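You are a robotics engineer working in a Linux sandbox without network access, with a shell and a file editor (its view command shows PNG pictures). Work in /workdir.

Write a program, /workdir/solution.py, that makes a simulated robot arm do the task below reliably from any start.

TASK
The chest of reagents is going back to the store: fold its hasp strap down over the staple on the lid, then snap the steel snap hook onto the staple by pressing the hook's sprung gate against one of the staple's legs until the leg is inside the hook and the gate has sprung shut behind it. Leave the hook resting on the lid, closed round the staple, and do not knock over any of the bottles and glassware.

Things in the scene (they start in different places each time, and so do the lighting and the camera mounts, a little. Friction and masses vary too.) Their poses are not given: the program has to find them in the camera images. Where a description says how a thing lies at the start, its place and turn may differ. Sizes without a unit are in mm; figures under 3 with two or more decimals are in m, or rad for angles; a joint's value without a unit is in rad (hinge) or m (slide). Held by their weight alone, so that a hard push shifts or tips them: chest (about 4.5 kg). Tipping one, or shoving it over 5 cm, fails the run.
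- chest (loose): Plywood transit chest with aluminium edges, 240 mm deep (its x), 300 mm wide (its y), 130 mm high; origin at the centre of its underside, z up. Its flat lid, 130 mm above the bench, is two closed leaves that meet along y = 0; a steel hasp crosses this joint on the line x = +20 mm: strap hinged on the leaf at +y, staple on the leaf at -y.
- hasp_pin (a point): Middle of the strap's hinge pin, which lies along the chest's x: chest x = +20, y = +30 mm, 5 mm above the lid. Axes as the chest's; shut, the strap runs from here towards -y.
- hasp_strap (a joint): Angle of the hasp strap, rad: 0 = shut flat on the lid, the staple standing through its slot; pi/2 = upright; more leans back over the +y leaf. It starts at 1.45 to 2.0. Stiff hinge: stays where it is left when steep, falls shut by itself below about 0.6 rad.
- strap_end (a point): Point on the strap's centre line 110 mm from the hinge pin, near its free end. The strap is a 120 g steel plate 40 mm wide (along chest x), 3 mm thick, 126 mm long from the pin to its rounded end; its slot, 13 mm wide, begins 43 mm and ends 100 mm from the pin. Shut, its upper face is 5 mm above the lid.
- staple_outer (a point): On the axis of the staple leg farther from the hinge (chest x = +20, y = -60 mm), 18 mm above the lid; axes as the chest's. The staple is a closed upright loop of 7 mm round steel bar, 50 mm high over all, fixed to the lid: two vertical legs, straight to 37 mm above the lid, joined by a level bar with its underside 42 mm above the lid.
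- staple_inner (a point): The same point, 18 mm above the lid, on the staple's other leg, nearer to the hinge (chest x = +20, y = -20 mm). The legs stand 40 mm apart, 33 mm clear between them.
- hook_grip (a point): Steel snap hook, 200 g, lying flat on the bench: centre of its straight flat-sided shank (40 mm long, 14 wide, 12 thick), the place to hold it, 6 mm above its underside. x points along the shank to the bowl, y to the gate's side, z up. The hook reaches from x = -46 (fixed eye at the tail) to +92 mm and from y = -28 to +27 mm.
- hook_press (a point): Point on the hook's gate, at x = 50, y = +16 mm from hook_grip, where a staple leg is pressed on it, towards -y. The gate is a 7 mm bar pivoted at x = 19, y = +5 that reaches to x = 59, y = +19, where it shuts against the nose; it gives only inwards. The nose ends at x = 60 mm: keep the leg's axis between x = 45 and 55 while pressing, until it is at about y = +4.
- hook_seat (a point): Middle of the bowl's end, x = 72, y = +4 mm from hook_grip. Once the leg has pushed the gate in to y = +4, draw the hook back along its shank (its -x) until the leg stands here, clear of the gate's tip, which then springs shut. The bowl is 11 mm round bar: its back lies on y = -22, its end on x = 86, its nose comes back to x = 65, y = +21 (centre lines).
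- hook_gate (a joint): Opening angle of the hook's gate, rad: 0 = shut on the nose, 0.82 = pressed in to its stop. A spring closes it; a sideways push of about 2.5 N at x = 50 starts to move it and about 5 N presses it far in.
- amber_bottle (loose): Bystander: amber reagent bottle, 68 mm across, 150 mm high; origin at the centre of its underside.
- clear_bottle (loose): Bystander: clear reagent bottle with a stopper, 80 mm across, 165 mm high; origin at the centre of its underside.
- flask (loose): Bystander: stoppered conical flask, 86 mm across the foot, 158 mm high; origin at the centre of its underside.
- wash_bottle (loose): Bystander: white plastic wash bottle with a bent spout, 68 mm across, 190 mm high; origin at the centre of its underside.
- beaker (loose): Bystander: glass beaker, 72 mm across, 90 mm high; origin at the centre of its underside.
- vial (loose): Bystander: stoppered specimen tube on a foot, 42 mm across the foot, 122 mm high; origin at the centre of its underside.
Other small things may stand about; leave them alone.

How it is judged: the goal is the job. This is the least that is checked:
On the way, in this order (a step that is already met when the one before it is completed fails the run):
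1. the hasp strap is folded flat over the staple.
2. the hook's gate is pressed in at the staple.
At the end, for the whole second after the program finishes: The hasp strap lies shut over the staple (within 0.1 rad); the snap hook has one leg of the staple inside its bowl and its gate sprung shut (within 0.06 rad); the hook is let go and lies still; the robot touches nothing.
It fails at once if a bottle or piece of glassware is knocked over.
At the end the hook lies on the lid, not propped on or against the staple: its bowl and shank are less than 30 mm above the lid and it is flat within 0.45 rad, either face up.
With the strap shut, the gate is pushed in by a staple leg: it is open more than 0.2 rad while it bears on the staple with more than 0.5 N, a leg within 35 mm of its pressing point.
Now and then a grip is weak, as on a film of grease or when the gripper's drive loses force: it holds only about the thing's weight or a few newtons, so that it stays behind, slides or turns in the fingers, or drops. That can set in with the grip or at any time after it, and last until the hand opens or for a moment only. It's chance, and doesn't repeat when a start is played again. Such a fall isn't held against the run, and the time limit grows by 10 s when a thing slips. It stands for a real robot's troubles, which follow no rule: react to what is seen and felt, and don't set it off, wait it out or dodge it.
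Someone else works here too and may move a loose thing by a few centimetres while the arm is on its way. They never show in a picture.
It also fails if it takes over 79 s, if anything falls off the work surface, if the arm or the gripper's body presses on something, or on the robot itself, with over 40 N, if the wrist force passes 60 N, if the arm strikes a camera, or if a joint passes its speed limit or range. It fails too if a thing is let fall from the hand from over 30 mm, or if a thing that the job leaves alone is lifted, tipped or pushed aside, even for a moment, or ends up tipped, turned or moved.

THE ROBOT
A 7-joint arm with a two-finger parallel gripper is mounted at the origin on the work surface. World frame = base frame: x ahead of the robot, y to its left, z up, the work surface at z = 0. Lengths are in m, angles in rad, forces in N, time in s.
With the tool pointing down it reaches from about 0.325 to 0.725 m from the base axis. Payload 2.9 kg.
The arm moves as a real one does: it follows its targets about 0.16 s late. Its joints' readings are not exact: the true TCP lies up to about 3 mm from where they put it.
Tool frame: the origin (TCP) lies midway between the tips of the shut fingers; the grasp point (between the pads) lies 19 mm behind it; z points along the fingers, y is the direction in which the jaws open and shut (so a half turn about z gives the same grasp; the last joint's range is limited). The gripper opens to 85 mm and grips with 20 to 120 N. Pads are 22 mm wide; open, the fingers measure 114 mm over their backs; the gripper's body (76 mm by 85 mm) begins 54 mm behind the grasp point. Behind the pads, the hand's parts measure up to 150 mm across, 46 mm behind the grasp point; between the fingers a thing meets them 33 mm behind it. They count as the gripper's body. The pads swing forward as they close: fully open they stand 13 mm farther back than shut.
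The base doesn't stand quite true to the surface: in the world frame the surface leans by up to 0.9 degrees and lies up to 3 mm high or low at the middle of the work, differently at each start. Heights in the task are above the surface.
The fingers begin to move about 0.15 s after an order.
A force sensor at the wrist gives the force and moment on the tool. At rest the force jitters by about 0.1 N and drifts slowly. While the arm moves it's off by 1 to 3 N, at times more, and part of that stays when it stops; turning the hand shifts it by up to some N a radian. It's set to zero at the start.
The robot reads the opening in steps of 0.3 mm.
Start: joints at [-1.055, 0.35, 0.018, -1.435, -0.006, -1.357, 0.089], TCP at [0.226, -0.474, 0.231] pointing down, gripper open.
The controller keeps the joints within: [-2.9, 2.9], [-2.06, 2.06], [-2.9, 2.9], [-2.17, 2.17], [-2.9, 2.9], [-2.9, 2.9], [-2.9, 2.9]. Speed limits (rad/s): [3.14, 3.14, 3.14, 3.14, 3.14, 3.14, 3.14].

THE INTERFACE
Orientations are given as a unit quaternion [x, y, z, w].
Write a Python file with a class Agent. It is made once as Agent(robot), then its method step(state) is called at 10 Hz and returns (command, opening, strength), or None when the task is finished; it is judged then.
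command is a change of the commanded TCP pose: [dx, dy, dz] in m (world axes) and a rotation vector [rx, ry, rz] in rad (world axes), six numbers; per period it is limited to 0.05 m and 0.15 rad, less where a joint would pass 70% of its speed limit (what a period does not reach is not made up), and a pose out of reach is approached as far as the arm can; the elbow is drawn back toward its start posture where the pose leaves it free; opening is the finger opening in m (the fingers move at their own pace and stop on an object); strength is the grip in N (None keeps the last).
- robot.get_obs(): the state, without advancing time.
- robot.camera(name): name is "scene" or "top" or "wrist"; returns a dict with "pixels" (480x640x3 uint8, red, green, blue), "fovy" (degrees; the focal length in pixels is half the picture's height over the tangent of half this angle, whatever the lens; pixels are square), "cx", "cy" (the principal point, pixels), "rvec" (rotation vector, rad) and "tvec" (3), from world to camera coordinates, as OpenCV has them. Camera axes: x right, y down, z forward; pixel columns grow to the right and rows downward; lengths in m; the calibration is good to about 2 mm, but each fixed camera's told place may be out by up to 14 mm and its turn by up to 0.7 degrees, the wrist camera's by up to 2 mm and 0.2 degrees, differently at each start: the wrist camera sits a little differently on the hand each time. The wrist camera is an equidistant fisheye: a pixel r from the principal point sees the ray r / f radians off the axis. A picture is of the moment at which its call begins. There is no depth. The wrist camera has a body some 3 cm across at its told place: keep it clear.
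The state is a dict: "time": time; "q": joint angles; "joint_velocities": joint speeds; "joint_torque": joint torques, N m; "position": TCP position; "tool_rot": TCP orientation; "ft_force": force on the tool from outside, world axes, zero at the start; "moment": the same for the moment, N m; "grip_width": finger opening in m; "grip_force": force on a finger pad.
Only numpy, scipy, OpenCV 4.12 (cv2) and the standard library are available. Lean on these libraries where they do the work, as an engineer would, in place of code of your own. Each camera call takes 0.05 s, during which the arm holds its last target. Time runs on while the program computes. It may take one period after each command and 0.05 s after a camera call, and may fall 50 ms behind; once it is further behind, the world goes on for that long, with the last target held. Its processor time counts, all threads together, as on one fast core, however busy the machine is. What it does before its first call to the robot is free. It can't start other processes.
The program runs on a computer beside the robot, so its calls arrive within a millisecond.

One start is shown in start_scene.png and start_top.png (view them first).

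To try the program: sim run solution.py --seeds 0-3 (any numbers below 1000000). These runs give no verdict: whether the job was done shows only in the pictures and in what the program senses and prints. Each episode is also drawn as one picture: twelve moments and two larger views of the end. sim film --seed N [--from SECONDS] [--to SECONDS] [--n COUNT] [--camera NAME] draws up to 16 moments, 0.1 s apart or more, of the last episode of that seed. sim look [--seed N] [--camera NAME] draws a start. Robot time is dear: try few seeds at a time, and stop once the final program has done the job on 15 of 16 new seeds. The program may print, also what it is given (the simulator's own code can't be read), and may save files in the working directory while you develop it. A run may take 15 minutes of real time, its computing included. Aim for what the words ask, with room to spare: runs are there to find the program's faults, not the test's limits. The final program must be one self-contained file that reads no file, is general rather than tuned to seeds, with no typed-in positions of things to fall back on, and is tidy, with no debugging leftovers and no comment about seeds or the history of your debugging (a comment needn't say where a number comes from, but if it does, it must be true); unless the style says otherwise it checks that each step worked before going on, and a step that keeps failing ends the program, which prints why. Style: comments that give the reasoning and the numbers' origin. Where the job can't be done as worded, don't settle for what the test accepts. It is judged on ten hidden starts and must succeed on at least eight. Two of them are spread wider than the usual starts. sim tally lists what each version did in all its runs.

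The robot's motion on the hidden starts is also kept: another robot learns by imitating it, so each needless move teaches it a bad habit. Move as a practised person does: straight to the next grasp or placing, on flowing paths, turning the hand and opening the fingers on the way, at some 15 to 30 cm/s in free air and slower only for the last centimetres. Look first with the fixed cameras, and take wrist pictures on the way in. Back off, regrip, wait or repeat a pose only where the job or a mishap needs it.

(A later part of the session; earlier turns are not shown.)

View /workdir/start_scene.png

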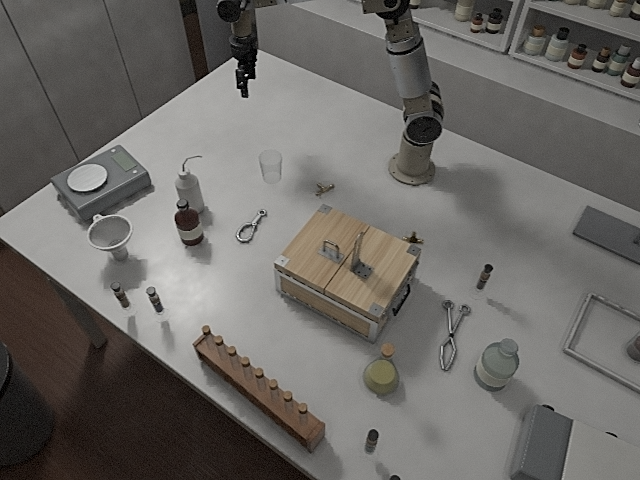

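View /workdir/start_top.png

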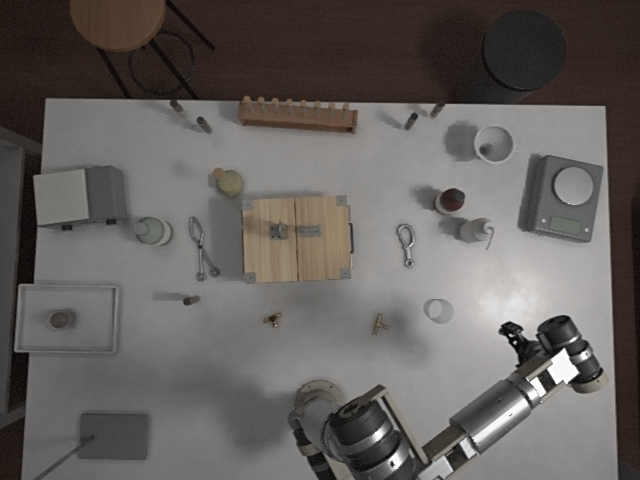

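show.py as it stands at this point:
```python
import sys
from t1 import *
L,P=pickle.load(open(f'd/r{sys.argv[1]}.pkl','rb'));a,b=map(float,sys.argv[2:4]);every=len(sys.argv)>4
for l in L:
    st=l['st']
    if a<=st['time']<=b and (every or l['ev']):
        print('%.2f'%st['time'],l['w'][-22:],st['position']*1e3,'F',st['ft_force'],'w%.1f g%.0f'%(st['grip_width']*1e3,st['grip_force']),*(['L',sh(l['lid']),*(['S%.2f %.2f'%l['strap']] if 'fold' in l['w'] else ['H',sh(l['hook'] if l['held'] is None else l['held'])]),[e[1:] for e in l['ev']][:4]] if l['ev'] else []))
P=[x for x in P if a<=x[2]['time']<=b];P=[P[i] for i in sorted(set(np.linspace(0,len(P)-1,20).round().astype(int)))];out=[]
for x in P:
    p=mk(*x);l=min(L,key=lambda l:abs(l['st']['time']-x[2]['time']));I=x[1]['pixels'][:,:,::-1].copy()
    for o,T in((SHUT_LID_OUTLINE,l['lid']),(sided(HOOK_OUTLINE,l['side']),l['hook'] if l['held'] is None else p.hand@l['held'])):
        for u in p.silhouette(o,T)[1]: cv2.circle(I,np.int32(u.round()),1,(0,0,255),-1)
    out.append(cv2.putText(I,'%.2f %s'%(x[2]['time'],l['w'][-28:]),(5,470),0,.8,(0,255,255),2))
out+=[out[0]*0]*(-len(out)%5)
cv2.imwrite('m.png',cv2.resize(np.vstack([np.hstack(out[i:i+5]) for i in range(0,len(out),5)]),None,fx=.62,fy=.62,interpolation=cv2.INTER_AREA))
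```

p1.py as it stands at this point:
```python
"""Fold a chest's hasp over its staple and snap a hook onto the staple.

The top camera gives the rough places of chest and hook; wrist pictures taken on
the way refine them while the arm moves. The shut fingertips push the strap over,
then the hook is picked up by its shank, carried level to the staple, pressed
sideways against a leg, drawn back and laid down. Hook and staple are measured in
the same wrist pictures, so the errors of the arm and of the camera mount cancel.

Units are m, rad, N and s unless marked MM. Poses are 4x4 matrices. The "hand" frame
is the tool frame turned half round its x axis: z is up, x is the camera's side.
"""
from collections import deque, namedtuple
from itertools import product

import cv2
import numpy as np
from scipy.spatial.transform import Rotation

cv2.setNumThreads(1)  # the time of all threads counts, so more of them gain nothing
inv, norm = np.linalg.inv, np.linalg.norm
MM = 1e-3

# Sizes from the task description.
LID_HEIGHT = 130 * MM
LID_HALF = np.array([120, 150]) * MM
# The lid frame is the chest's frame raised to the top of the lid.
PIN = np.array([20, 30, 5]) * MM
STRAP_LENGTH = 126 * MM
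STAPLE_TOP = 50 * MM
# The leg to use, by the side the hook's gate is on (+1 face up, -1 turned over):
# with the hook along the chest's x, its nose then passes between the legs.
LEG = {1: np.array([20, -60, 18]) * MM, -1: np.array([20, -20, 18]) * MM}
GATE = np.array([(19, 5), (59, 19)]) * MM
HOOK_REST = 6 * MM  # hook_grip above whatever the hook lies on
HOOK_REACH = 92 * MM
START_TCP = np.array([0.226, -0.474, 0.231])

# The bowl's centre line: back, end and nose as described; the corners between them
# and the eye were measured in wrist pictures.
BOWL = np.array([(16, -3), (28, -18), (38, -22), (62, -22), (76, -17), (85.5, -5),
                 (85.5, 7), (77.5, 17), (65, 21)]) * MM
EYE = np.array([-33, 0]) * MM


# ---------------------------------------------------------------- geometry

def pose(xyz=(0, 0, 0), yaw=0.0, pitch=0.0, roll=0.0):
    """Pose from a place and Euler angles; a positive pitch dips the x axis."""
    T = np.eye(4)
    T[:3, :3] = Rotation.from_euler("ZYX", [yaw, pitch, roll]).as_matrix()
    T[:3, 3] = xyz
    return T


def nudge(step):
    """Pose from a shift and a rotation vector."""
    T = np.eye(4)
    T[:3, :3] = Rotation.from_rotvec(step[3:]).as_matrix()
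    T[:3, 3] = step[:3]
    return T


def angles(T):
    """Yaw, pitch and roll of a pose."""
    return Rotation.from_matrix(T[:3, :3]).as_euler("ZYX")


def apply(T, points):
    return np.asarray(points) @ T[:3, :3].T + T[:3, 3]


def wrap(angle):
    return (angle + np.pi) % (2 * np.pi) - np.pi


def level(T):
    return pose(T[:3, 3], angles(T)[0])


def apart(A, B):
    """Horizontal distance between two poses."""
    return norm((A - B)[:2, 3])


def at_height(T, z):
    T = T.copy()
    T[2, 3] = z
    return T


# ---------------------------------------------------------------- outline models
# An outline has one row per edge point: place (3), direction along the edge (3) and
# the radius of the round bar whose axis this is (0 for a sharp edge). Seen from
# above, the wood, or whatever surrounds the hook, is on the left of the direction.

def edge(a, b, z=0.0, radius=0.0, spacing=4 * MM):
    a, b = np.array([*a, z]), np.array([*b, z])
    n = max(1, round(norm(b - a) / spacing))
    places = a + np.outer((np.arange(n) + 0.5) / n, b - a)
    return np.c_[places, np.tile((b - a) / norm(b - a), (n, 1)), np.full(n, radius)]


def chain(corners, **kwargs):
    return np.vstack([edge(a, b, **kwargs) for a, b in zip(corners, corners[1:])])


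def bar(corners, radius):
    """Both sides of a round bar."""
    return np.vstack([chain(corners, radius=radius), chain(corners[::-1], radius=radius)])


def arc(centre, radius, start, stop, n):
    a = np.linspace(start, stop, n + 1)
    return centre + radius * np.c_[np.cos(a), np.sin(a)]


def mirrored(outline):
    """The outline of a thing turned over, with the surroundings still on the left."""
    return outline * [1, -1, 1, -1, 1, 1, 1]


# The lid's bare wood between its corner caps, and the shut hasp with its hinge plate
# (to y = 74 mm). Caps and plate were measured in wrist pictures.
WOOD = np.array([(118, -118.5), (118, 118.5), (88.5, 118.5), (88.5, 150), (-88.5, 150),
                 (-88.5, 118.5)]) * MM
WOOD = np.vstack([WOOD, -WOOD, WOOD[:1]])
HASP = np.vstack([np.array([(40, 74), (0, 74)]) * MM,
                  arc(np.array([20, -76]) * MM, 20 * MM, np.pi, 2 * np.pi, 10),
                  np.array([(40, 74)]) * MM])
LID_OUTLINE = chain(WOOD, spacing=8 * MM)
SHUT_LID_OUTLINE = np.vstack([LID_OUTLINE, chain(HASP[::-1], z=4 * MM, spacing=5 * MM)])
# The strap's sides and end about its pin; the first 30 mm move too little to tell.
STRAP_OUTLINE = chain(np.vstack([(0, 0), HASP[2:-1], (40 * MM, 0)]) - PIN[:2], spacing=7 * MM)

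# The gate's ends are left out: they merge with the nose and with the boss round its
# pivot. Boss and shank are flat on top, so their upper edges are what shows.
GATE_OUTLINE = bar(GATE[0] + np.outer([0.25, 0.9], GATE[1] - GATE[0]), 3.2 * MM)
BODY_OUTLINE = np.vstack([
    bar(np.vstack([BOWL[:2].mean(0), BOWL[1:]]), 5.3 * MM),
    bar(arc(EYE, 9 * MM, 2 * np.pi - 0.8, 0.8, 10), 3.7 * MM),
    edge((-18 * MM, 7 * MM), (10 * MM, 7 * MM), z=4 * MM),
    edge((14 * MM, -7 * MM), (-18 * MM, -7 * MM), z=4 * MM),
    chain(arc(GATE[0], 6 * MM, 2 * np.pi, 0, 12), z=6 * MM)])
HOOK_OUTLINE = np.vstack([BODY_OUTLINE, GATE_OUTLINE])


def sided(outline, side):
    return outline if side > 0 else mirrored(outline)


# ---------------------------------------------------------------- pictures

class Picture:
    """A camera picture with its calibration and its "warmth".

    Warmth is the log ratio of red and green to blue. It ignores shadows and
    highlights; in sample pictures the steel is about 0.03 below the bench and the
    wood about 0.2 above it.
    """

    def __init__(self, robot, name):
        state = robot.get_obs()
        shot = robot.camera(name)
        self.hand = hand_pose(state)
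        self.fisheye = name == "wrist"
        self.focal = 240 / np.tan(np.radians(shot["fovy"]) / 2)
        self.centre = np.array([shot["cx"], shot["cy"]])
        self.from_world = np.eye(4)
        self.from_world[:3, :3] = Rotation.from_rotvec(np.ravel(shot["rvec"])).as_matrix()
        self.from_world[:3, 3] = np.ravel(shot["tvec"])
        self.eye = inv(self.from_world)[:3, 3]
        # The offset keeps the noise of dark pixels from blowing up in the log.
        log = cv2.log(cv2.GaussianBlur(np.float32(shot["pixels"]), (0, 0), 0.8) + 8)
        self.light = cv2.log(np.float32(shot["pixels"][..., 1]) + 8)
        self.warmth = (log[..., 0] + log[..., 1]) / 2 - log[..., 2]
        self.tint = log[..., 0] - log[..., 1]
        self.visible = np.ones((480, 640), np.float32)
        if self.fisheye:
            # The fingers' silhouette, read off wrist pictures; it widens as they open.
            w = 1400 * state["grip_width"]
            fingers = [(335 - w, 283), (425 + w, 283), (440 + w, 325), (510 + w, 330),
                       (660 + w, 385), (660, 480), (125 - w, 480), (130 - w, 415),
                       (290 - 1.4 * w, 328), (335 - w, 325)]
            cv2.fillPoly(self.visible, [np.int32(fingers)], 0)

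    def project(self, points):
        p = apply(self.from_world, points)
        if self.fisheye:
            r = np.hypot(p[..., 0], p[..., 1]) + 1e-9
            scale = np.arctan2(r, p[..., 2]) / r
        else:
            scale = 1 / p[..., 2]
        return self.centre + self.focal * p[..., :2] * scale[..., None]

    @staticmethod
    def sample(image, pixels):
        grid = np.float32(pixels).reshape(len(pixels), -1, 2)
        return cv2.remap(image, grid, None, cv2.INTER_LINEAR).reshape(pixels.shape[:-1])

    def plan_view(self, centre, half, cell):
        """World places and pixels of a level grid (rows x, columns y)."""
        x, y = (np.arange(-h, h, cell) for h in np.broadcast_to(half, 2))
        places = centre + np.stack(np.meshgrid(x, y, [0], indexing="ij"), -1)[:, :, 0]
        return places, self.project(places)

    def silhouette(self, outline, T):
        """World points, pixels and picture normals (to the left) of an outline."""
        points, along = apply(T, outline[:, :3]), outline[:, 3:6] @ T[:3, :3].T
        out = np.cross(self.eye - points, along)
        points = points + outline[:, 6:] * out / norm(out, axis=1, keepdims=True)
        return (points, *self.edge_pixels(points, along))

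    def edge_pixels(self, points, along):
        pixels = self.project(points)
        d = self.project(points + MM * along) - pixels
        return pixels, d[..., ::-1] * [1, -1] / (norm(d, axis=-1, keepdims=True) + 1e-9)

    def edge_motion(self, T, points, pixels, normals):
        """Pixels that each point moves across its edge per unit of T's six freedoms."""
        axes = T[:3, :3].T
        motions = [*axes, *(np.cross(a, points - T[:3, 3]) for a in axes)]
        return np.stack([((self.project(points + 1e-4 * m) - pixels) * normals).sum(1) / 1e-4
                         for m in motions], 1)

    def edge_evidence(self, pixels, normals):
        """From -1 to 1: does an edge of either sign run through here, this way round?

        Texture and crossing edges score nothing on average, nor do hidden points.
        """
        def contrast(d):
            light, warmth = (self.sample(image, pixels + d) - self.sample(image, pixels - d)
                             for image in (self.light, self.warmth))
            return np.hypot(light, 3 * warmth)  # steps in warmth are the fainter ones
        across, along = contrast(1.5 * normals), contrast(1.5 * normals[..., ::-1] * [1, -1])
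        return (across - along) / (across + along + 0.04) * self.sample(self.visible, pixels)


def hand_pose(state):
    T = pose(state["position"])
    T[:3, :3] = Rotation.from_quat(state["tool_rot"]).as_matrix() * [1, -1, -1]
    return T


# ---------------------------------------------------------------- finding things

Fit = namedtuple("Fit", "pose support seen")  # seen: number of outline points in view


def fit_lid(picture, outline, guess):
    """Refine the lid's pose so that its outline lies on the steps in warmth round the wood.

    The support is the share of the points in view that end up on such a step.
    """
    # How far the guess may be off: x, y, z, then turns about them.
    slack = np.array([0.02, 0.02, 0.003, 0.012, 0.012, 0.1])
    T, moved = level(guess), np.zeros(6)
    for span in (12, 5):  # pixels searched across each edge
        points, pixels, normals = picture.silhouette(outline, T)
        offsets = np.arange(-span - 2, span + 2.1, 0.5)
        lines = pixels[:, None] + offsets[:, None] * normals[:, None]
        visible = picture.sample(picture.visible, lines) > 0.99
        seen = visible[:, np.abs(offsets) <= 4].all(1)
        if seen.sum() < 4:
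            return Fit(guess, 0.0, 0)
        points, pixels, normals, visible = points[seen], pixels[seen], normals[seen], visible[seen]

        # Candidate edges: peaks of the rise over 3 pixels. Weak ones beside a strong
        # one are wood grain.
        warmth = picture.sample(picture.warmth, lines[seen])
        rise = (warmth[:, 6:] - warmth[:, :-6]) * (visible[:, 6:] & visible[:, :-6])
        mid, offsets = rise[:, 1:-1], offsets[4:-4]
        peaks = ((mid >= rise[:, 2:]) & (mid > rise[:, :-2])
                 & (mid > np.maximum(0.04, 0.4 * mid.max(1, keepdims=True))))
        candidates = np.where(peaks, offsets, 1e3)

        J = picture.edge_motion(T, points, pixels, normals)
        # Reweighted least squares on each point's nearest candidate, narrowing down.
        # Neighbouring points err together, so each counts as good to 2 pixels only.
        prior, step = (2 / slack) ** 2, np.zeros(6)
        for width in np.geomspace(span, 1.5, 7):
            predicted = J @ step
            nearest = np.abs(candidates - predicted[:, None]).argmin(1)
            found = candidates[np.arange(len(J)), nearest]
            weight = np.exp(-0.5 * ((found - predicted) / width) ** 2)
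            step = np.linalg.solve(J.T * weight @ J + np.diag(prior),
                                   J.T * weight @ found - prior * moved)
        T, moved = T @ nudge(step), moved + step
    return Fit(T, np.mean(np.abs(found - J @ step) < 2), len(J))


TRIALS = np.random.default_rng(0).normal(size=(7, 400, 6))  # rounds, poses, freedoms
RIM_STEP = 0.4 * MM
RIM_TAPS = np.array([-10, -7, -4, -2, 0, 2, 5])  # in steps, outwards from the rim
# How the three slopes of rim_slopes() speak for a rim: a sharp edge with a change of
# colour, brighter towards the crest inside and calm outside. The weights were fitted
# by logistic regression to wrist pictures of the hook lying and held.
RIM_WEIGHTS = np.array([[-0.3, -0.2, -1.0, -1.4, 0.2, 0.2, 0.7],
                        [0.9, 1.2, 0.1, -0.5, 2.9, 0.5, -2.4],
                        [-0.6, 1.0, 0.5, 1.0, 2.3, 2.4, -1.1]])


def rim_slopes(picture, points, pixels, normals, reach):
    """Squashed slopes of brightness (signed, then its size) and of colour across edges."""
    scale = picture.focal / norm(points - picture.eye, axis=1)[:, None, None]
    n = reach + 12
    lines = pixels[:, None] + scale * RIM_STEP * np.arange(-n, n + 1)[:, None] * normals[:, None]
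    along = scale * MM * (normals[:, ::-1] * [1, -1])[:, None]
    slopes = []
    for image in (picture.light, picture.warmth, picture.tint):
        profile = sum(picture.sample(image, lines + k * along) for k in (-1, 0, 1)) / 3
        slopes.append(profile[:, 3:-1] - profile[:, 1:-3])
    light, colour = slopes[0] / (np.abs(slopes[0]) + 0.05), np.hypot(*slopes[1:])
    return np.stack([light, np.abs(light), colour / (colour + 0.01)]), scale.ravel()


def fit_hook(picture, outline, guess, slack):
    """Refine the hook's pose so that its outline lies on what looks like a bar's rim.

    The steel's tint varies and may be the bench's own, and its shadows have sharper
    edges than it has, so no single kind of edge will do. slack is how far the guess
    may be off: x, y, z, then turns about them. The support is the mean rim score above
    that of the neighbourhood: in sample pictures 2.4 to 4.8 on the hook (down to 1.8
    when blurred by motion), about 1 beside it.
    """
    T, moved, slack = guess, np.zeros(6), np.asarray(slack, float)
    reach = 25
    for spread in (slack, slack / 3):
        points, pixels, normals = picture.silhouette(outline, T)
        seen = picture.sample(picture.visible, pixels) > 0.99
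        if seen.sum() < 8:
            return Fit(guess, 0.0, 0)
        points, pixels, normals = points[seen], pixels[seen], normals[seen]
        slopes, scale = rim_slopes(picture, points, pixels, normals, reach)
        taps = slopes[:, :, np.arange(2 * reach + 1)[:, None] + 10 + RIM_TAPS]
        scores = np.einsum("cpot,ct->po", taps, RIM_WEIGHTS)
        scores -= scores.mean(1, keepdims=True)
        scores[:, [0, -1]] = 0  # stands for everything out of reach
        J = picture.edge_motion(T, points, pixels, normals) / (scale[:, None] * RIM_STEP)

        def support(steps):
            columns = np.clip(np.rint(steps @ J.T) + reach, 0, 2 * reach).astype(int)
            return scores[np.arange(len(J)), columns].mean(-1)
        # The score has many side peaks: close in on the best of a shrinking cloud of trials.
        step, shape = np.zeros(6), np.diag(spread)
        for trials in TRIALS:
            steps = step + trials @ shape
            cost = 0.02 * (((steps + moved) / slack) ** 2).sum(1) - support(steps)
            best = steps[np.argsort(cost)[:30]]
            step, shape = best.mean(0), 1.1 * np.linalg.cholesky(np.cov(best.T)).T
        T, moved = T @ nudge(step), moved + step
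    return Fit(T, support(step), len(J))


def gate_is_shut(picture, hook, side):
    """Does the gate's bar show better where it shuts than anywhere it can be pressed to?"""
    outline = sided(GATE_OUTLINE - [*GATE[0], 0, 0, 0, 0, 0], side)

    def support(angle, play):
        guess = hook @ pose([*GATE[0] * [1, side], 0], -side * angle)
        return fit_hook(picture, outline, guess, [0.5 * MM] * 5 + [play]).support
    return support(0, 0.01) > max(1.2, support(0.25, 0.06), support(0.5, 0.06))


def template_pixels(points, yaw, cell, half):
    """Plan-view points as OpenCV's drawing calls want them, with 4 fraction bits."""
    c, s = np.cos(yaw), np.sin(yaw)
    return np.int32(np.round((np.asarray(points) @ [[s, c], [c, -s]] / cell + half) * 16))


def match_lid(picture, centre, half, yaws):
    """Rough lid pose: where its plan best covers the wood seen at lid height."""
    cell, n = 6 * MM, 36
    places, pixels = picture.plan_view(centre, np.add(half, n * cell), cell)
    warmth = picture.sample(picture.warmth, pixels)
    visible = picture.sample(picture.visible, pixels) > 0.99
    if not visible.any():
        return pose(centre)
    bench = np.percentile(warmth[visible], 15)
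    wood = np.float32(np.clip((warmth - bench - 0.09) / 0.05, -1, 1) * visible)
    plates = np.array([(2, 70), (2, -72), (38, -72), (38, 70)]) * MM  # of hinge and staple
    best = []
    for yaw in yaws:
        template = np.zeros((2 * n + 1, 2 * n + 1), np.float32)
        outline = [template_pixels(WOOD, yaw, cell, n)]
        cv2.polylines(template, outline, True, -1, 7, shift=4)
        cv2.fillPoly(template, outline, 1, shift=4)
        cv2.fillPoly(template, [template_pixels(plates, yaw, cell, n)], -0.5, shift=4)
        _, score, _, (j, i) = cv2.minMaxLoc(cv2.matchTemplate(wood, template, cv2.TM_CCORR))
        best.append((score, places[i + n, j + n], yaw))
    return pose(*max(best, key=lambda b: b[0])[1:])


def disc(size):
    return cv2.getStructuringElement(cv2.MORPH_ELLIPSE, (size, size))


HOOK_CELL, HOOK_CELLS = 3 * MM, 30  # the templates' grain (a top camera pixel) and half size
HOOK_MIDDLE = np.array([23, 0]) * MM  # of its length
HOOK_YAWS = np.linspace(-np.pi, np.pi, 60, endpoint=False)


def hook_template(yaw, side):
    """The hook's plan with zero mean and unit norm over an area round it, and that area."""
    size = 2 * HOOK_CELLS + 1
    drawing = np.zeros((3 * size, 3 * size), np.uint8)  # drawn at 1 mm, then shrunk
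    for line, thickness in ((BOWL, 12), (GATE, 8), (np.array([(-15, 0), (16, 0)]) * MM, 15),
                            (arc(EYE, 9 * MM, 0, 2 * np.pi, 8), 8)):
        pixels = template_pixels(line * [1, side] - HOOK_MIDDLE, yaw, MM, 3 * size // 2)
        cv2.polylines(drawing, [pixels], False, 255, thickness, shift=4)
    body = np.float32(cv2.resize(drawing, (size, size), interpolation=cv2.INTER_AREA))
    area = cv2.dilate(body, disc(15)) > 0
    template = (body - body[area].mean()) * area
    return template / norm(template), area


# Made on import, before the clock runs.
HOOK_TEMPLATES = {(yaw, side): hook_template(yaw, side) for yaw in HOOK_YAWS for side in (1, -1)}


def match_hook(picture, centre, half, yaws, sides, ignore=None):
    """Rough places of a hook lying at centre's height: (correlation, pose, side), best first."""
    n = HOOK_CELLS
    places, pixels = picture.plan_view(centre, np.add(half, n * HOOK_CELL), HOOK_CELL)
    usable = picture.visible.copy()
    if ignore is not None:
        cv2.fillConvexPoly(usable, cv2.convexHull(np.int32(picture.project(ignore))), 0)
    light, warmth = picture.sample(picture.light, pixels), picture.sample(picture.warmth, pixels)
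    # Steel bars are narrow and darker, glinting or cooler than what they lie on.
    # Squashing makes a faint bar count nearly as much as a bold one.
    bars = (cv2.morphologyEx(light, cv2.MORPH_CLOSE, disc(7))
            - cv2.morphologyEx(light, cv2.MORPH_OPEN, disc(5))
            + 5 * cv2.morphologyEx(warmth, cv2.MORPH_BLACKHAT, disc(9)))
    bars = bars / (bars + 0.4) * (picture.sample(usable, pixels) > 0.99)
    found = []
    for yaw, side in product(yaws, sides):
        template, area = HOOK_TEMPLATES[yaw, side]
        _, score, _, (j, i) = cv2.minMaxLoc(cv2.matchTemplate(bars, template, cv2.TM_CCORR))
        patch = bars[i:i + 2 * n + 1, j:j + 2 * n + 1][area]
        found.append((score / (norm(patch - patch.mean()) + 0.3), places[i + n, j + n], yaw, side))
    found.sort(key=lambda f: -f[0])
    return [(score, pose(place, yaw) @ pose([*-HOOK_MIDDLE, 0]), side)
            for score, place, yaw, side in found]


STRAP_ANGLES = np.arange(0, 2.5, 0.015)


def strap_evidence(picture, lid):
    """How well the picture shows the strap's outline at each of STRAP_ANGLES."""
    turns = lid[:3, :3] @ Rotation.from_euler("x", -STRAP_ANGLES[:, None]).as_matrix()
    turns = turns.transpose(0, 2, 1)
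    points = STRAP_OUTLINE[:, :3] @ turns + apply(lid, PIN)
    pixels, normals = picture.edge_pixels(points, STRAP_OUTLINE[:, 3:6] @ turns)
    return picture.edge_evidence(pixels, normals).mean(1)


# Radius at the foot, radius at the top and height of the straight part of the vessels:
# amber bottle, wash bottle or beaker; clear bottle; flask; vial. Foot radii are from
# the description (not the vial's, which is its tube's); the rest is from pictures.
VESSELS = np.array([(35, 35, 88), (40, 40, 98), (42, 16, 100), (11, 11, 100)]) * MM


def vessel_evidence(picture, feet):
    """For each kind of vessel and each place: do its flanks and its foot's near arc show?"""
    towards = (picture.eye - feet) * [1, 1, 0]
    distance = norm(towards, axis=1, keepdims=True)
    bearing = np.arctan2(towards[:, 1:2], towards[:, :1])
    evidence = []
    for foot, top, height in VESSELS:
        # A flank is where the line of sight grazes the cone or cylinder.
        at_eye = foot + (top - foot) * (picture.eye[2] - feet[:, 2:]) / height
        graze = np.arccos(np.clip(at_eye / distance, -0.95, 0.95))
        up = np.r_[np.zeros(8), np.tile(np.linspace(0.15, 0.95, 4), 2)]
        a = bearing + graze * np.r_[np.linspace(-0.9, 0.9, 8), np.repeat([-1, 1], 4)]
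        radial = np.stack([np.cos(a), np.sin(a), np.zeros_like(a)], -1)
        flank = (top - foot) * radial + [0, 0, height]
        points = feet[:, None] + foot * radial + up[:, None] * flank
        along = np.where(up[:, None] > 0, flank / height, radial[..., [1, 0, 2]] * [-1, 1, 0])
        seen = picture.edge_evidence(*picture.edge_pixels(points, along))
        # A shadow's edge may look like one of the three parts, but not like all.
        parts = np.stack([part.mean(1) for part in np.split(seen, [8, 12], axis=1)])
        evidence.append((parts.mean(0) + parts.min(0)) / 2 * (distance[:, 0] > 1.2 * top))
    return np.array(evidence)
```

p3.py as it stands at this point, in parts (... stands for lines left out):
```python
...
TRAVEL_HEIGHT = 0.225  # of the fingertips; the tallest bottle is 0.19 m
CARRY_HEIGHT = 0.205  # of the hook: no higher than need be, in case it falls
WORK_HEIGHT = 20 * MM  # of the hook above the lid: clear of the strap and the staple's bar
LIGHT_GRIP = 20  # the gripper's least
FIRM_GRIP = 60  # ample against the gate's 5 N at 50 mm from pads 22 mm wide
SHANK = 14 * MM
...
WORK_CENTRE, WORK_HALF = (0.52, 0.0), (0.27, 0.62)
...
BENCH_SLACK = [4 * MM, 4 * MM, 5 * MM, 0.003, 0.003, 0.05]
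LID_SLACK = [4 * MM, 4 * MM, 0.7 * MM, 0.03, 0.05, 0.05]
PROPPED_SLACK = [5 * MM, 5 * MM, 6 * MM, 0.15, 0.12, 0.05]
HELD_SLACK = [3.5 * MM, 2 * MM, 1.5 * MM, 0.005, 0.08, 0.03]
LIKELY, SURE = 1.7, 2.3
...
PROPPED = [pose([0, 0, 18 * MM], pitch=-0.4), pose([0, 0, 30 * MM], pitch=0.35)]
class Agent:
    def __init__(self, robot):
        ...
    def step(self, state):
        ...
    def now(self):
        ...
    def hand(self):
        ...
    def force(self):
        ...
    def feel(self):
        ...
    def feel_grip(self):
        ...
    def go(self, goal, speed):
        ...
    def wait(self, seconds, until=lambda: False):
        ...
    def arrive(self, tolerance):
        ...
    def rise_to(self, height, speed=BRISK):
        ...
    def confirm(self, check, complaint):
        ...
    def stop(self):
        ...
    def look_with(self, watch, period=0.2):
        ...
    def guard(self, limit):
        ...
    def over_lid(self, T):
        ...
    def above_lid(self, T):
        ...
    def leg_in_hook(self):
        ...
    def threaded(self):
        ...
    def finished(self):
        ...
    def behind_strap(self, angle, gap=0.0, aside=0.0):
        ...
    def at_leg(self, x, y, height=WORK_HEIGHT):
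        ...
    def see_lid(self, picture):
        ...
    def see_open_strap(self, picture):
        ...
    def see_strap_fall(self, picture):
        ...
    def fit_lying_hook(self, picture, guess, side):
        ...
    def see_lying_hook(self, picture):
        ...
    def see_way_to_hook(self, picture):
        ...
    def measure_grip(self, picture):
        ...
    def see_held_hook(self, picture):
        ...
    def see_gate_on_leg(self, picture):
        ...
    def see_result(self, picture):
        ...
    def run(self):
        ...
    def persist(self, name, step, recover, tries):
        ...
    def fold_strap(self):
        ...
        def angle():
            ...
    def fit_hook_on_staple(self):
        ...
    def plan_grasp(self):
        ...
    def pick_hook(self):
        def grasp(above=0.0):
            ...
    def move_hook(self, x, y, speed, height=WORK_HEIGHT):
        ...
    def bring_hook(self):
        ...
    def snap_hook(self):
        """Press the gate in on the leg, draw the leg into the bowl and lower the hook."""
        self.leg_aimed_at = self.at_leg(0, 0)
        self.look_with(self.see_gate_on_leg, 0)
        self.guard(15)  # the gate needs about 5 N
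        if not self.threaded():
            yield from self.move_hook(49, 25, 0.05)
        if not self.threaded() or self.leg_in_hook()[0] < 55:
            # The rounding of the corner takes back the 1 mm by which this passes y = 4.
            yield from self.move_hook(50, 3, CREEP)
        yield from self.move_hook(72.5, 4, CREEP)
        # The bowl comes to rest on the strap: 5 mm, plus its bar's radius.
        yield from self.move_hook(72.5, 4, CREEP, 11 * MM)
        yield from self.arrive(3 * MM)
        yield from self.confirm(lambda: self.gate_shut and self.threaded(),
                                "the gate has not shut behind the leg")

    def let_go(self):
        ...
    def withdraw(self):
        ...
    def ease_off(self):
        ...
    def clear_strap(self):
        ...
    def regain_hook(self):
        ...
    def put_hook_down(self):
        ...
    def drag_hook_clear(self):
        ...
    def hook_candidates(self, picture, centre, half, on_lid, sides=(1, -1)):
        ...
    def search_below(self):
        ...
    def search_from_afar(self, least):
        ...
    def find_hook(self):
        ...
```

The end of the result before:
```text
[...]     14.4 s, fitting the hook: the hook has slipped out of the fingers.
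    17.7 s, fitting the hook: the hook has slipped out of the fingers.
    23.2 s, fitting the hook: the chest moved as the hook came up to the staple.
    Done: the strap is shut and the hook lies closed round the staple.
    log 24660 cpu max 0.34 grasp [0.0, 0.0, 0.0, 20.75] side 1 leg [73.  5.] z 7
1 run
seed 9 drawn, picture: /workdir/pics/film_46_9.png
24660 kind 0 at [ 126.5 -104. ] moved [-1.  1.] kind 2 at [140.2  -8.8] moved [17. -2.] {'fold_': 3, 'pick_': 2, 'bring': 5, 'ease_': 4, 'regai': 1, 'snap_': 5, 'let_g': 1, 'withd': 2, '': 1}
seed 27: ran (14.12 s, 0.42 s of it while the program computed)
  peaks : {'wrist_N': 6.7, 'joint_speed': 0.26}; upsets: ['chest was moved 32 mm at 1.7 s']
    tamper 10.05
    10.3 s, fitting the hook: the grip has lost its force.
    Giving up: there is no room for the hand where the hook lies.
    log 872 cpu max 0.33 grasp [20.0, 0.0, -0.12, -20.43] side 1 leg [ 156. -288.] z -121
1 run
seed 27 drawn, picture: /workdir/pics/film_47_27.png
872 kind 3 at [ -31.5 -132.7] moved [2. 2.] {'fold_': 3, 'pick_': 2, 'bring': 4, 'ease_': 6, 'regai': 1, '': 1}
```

```bash
cd /workdir; python3 - <<'E'
s=open('p1.py').read()
a=s.index("def gate_is_shut");b=s.index("def template_pixels")
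s=s[:a]+'''def gate_is_shut(picture, hook, side):
    # In sample pictures a shut gate scored 1.8 or more, one pressed well in 1.1 or less.
    return fit_hook(picture, sided(GATE_OUTLINE, side), hook, [0.5 * MM] * 6).support > 1.35


'''+s[b:]
open('p1.py','w').write(s)
s=open('p3.py').read()
s=s.replace("        yield from self.move_hook(72.5, 4, CREEP)\n","        # The arm springs towards the leg as the gate lets go, so ease off on the way.\n        yield from self.move_hook(72.5, 7, CREEP)\n")
open('p3.py','w').write(s)
E
c(){ sed -E 's/ L \[[^]]*\] \[[^]]*\]//' | cut -c1-180; }; python3 show.py 872 10 13 |c; cp m.png m1.png; python3 show.py 24660 12.5 20.8 1|c;  python3 show.py 24660 9.5 20.8 >/dev/null
```

View /workdir/m1.png

View /workdir/m.png

```text
10.05 ring_hook.move_hook.go [439.8 282.9 165.5] F [ 0.9  1.7 -1. ] w11.9 g60 H [ 4.4 -0.7  1.8] [-0.  -0.3  0.1] [(3.49, 69)]
10.70 egain_hook.let_go.wait [439.  257.5 202.7] F [ 0.2  0.4 -0.2] w0.0 g0 H [443.7 280.7 167.2] [-19.9  -0.3   0. ] [(0.61, 66), (0.44, 71), (0.25, 73), (0.39, 73)]
11.45 e.pick_hook.rise_to.go [439.2 257.7 202.9] F [ 0.   0.5 -0. ] w30.0 g0 H [457.3 245.8   8.2] [-23.5  -0.    0. ] [(2.98, 117), (3.01, 117), (2.0, 117), (2.01, 117)]
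11.83 on_staple.pick_hook.go [439.2 257.7 203.2] F [ 0.1  0.5 -0. ] w30.0 g0 H [457.5 245.8   8.7] [-23.7  -0.   -0. ] [(2.92, 117)]
12.08 on_staple.pick_hook.go [440.5 257.3 209.7] F [-0.3  0.6 -0.2] w27.9 g0 H [457.3 245.7   8.1] [-23.4   0.   -0. ] [(2.92, 117)]
12.33 on_staple.pick_hook.go [450.  252.5 208.4] F [0.4 0.6 1.4] w33.9 g0 H [457.5 245.7   8.1] [-23.3   0.    0. ] [(3.06, 117)]
12.58  [460.  249.  171.6] F [0.5 0.2 0.5] w67.7 g0 H [457.7 245.6   8.2] [-23.8   0.    0. ] [(2.94, 117)]
12.53 on_staple.pick_hook.go [ 526.8 -374.3   77.5] F [-0.1 -0.2  0.5] w27.9 g0
12.63 .pick_hook.arrive.wait [ 526.8 -374.4   59. ] F [-0.2  0.4 -1. ] w27.9 g0 H [ 523.9 -371.     4.2] [42.4  0.   0. ] [(3.71, 93)]
12.78 .pick_hook.arrive.wait [ 525.7 -374.2   37.4] F [-0.4 -0.5 -0.9] w27.9 g0
12.88 .pick_hook.arrive.wait [ 524.2 -373.8   25.1] F [-0.2 -0.2 -0.5] w27.9 g0 H [ 523.9 -371.3    4.2] [42.6 -0.   0. ] [(3.5, 87)]
13.03 .pick_hook.arrive.wait [ 522.9 -373.2   12.7] F [-0.4  0.1 -0.5] w27.9 g0
13.13 ok_on_staple.pick_hook [ 522.3 -373.     7.5] F [-0.9 -0.3 -0.2] w27.9 g0 H [ 523.8 -372.2    4.6] [43.2 -0.   0. ] [(3.28, 83)]
13.28 ok_on_staple.pick_hook [ 521.9 -372.9    4.2] F [-0.4 -0.3 -0.3] w27.9 g0
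13.38 ok_on_staple.pick_hook [ 521.9 -372.9    3.6] F [-0.6 -0.3 -0.5] w22.6 g0
13.48 ok_on_staple.pick_hook [ 521.7 -372.9    3.2] F [-0.6 -0.1 -0.5] w19.0 g0
13.58 ok_on_staple.pick_hook [ 521.6 -372.8    3.1] F [-0.7 -0.1 -0.5] w17.2 g0
13.68 ok_on_staple.pick_hook [ 521.4 -372.7    2.9] F [-0.5 -0.2 -0.4] w15.7 g0
13.78 _staple.pick_hook.wait [ 521.3 -372.7    2.8] F [-0.4 -0.2 -0.3] w14.3 g0
13.88 .bring_hook.rise_to.go [ 521.3 -372.7    2.8] F [-0.5 -0.1  0.6] w13.4 g20
13.98 .bring_hook.rise_to.go [ 521.3 -372.7    3. ] F [-0.3 -0.   3.3] w11.9 g61 H [ 2.3 -0.6  0.7] [ 0.1 -2.   0. ] [(2.64, 69)]
14.13 .bring_hook.rise_to.go [ 521.3 -372.6    2.7] F [-0.2 -0.5  1.2] w13.4 g21
14.23 .bring_hook.rise_to.go [ 518.2 -370.3    5.8] F [-1.1 -0.1 -3.7] w13.4 g20 H [ 2.  -0.8  0.1] [-0.1 -0.5  0.1] [(2.96, 69)]
14.38 persist.ease_off.wait [ 520.7 -372.8   30.6] F [ 0.4 -0.4 -1.6] w0.3 g0
14.48 persist.ease_off.wait [ 521.4 -374.3   48.5] F [-0.5 -0.1  3.4] w0.0 g0
14.58 persist.ease_off.wait [ 522.4 -374.1   45.7] F [-1.7  0.5  0.8] w0.0 g0
14.68 persist.ease_off.wait [ 523.6 -373.8   39.6] F [-0.3 -0.1 -0.5] w0.0 g0
14.78 egain_hook.let_go.wait [ 522.4 -373.4   35.5] F [-0.3  0.1 -0.3] w0.0 g0 H [ 520.2 -369.5    5.9] [41.9 -0.3  0.9] [(1.19, 69), (1.64, 73), (1.56, 73), (0.58, 71)]
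14.93 egain_hook.let_go.wait [ 521.5 -373.1   33.1] F [-0.4  0.1 -0.5] w0.0 g0
15.03 egain_hook.let_go.wait [ 521.6 -372.9   33.2] F [-0.3  0.2 -0.4] w5.9 g0
15.13 rsist.regain_hook.wait [ 521.6 -372.7   33.2] F [-0.5  0.1 -0.1] w20.8 g0
15.23 rsist.regain_hook.wait [ 521.6 -372.7   33.3] F [-0.5  0.  -0.1] w30.0 g0
15.33 rsist.regain_hook.wait [ 521.6 -372.7   33.3] F [-0.5 -0.  -0.1] w30.0 g0
15.43 rsist.regain_hook.wait [ 521.2 -372.5   33.3] F [-0.4 -0.1 -0.1] w30.0 g0
15.53 on_staple.pick_hook.go [ 521.  -372.4   33.3] F [-0.4 -0.  -0. ] w30.0 g0 H [ 520.3 -369.6    5.2] [42.7 -0.   0. ] [(3.53, 89), (3.47, 89), (3.54, 89), (1.76, 89)]
15.68 on_staple.pick_hook.go [ 521.2 -372.5   33.6] F [-0.2  0.1 -0.1] w30.0 g0 H [ 520.2 -369.3    5.1] [42.6  0.   0. ] [(3.56, 89)]
15.83 on_staple.pick_hook.go [ 521.2 -372.7   33.8] F [-0.3  0.1  0.1] w27.9 g0
15.93 .pick_hook.arrive.wait [ 521.9 -373.6   32.9] F [-0.1 -0.3  0.4] w27.9 g0 H [ 520.2 -369.3    5.2] [42.3  0.   0. ] [(3.59, 89)]
16.08 .pick_hook.arrive.wait [ 520.4 -373.1   27.8] F [-0.9  0.3  0.6] w27.9 g0
16.18 .pick_hook.arrive.wait [ 519.6 -372.6   20.2] F [-1.1  0.3 -0.5] w27.9 g0 H [ 520.  -369.4    5.4] [42.5  0.   0. ] [(3.49, 86)]
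16.33 .pick_hook.arrive.wait [ 518.4 -371.7   10.2] F [-0.3 -0.1 -0.3] w27.9 g0
16.43 ok_on_staple.pick_hook [ 518.2 -371.4    6.8] F [-0.6  0.1 -0.4] w27.9 g0 H [ 520.2 -369.9    5.3] [42.8  0.   0. ] [(3.28, 83)]
16.58 ok_on_staple.pick_hook [ 518.  -371.3    4.8] F [-0.4 -0.1 -0.5] w27.9 g0
16.68 ok_on_staple.pick_hook [ 518.  -371.2    4.4] F [-0.5 -0.1 -0.4] w22.6 g0
16.78 ok_on_staple.pick_hook [ 517.9 -371.2    4.2] F [-0.6 -0.3 -0.2] w19.0 g0
16.88 ok_on_staple.pick_hook [ 517.9 -371.2    4.1] F [-0.4 -0.3 -0.2] w17.2 g0
16.98 ok_on_staple.pick_hook [ 517.8 -371.2    4. ] F [-0.4 -0.3 -0.3] w15.7 g0
17.08 _staple.pick_hook.wait [ 517.7 -371.1    3.9] F [-0.4 -0.3 -0.1] w14.3 g0
17.18 .bring_hook.rise_to.go [ 517.8 -371.2    4. ] F [-0.3 -0.1  1.8] w13.4 g20
17.28 .bring_hook.rise_to.go [ 517.9 -371.2    4.2] F [-0.5  0.   3.4] w11.6 g62 H [ 2.6 -0.8  0.7] [ 0.2 -0.9  0.1] [(2.82, 69)]
17.43 .bring_hook.rise_to.go [ 517.8 -371.1    3.9] F [-0.3 -0.7  0.9] w13.4 g16
17.53 .bring_hook.rise_to.go [ 514.3 -368.5    6.9] F [-0.5 -0.2 -2.8] w13.7 g7 H [ 3.1 -0.4 -0.1] [-0.3  0.5  0. ] [(2.91, 69)]
17.68 persist.ease_off.wait [ 516.3 -370.7   31.3] F [ 1.  -1.1 -1.4] w0.3 g0
17.78 persist.ease_off.wait [ 517.1 -372.1   49.1] F [-0.6 -0.8  3.8] w0.0 g0
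17.88 persist.ease_off.wait [ 518.  -372.4   46.3] F [-0.5  0.1  0.4] w0.0 g0
17.98 egain_hook.let_go.wait [ 517.9 -371.9   40.1] F [-0.2  0.5 -0.5] w0.0 g0 H [ 516.9 -366.7    6.8] [42.   0.7  0.8] [(1.15, 71), (1.22, 69), (0.69, 71), (0.47, 73)]
18.13 egain_hook.let_go.wait [ 517.1 -371.2   35.7] F [-0.6  0.1 -0.9] w0.0 g0
18.23 egain_hook.let_go.wait [ 517.  -371.2   35.7] F [-0.6  0.  -0.7] w5.9 g0
18.33 rsist.regain_hook.wait [ 516.8 -370.7   35.7] F [-0.6  0.1 -0.3] w20.8 g0
18.43 rsist.regain_hook.wait [ 516.3 -370.4   35.8] F [-0.6 -0.3 -0.2] w30.0 g0
18.53 rsist.regain_hook.wait [ 516.1 -370.4   36.2] F [-0.7 -0.1 -0.2] w30.0 g0
18.63 rsist.regain_hook.wait [ 516.4 -370.6   37.3] F [-0.5 -0.  -0.6] w30.0 g0
18.73 on_staple.pick_hook.go [ 517.2 -371.    38.7] F [-0.1 -0.1 -0.2] w30.0 g0 H [ 516.3 -366.1    5.1] [42.4 -0.   0. ] [(3.51, 91), (3.56, 90), (3.47, 91), (1.62, 93)]
18.94 on_staple.pick_hook.go [ 517.7 -371.5   39.9] F [-0.5  0.2 -0. ] w30.0 g0 H [ 516.2 -365.9    5.5] [42.3  0.   0. ] [(3.51, 90)]
19.09 on_staple.pick_hook.go [ 517.7 -371.5   39.9] F [-0.6 -0.1 -0.1] w27.9 g0
19.19 .pick_hook.arrive.wait [ 519.7 -372.4   38.2] F [ 0.3 -0.8  0.2] w27.9 g0 H [ 516.4 -366.1    5.1] [42.2  0.   0. ] [(3.55, 89)]
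19.34 .pick_hook.arrive.wait [ 516.7 -370.3   31.2] F [0.  0.1 0.8] w27.9 g0
19.44 .pick_hook.arrive.wait [ 515.5 -369.3   22. ] F [-0.6  0.2 -0.5] w27.9 g0 H [ 515.9 -366.3    5.1] [42.3 -0.   0.1] [(3.49, 87)]
19.59 .pick_hook.arrive.wait [ 514.4 -368.3   11.2] F [-0.6 -0.4 -0.3] w27.9 g0
19.69 ok_on_staple.pick_hook [ 514.3 -368.2    7.2] F [-0.5  0.1 -0.4] w27.9 g0 H [ 516.1 -366.5    5. ] [42.4  0.   0. ] [(3.13, 83)]
19.84 ok_on_staple.pick_hook [ 514.2 -368.1    4.8] F [-0.2  0.  -0.2] w27.9 g0
19.94 ok_on_staple.pick_hook [ 514.2 -368.1    4.3] F [-0.4 -0.2 -0.2] w22.6 g0
20.04 ok_on_staple.pick_hook [ 514.1 -368.1    4.1] F [-0.3  0.  -0.2] w19.0 g0
20.14 ok_on_staple.pick_hook [ 514.1 -368.     4. ] F [-0.4  0.2 -0.4] w17.2 g0
20.24 ok_on_staple.pick_hook [ 514.1 -367.9    4. ] F [-0.3 -0.  -0.4] w15.7 g0
20.34 _staple.pick_hook.wait [ 514.1 -368.     3.9] F [-0.4  0.  -0.3] w14.3 g0
20.44 .bring_hook.rise_to.go [ 514.2 -368.1    4. ] F [-0.5  0.4  2.1] w13.4 g21
20.54 .bring_hook.rise_to.go [ 514.2 -368.1    4.2] F [-0.7  0.4  3.3] w11.6 g62 H [ 2.5 -0.6  0.4] [ 0.1 -1.2  0. ] [(2.82, 69)]
20.69 .bring_hook.rise_to.go [ 514.1 -368.1    4.2] F [-0.2 -0.2  2.7] w11.6 g62
20.79 .bring_hook.rise_to.go [ 510.1 -365.     6.6] F [-0.6  0.5 -5.4] w11.6 g61 H [ 2.2 -0.9 -0.6] [ 0.2 -1.5  0.1] [(2.83, 69)]
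```

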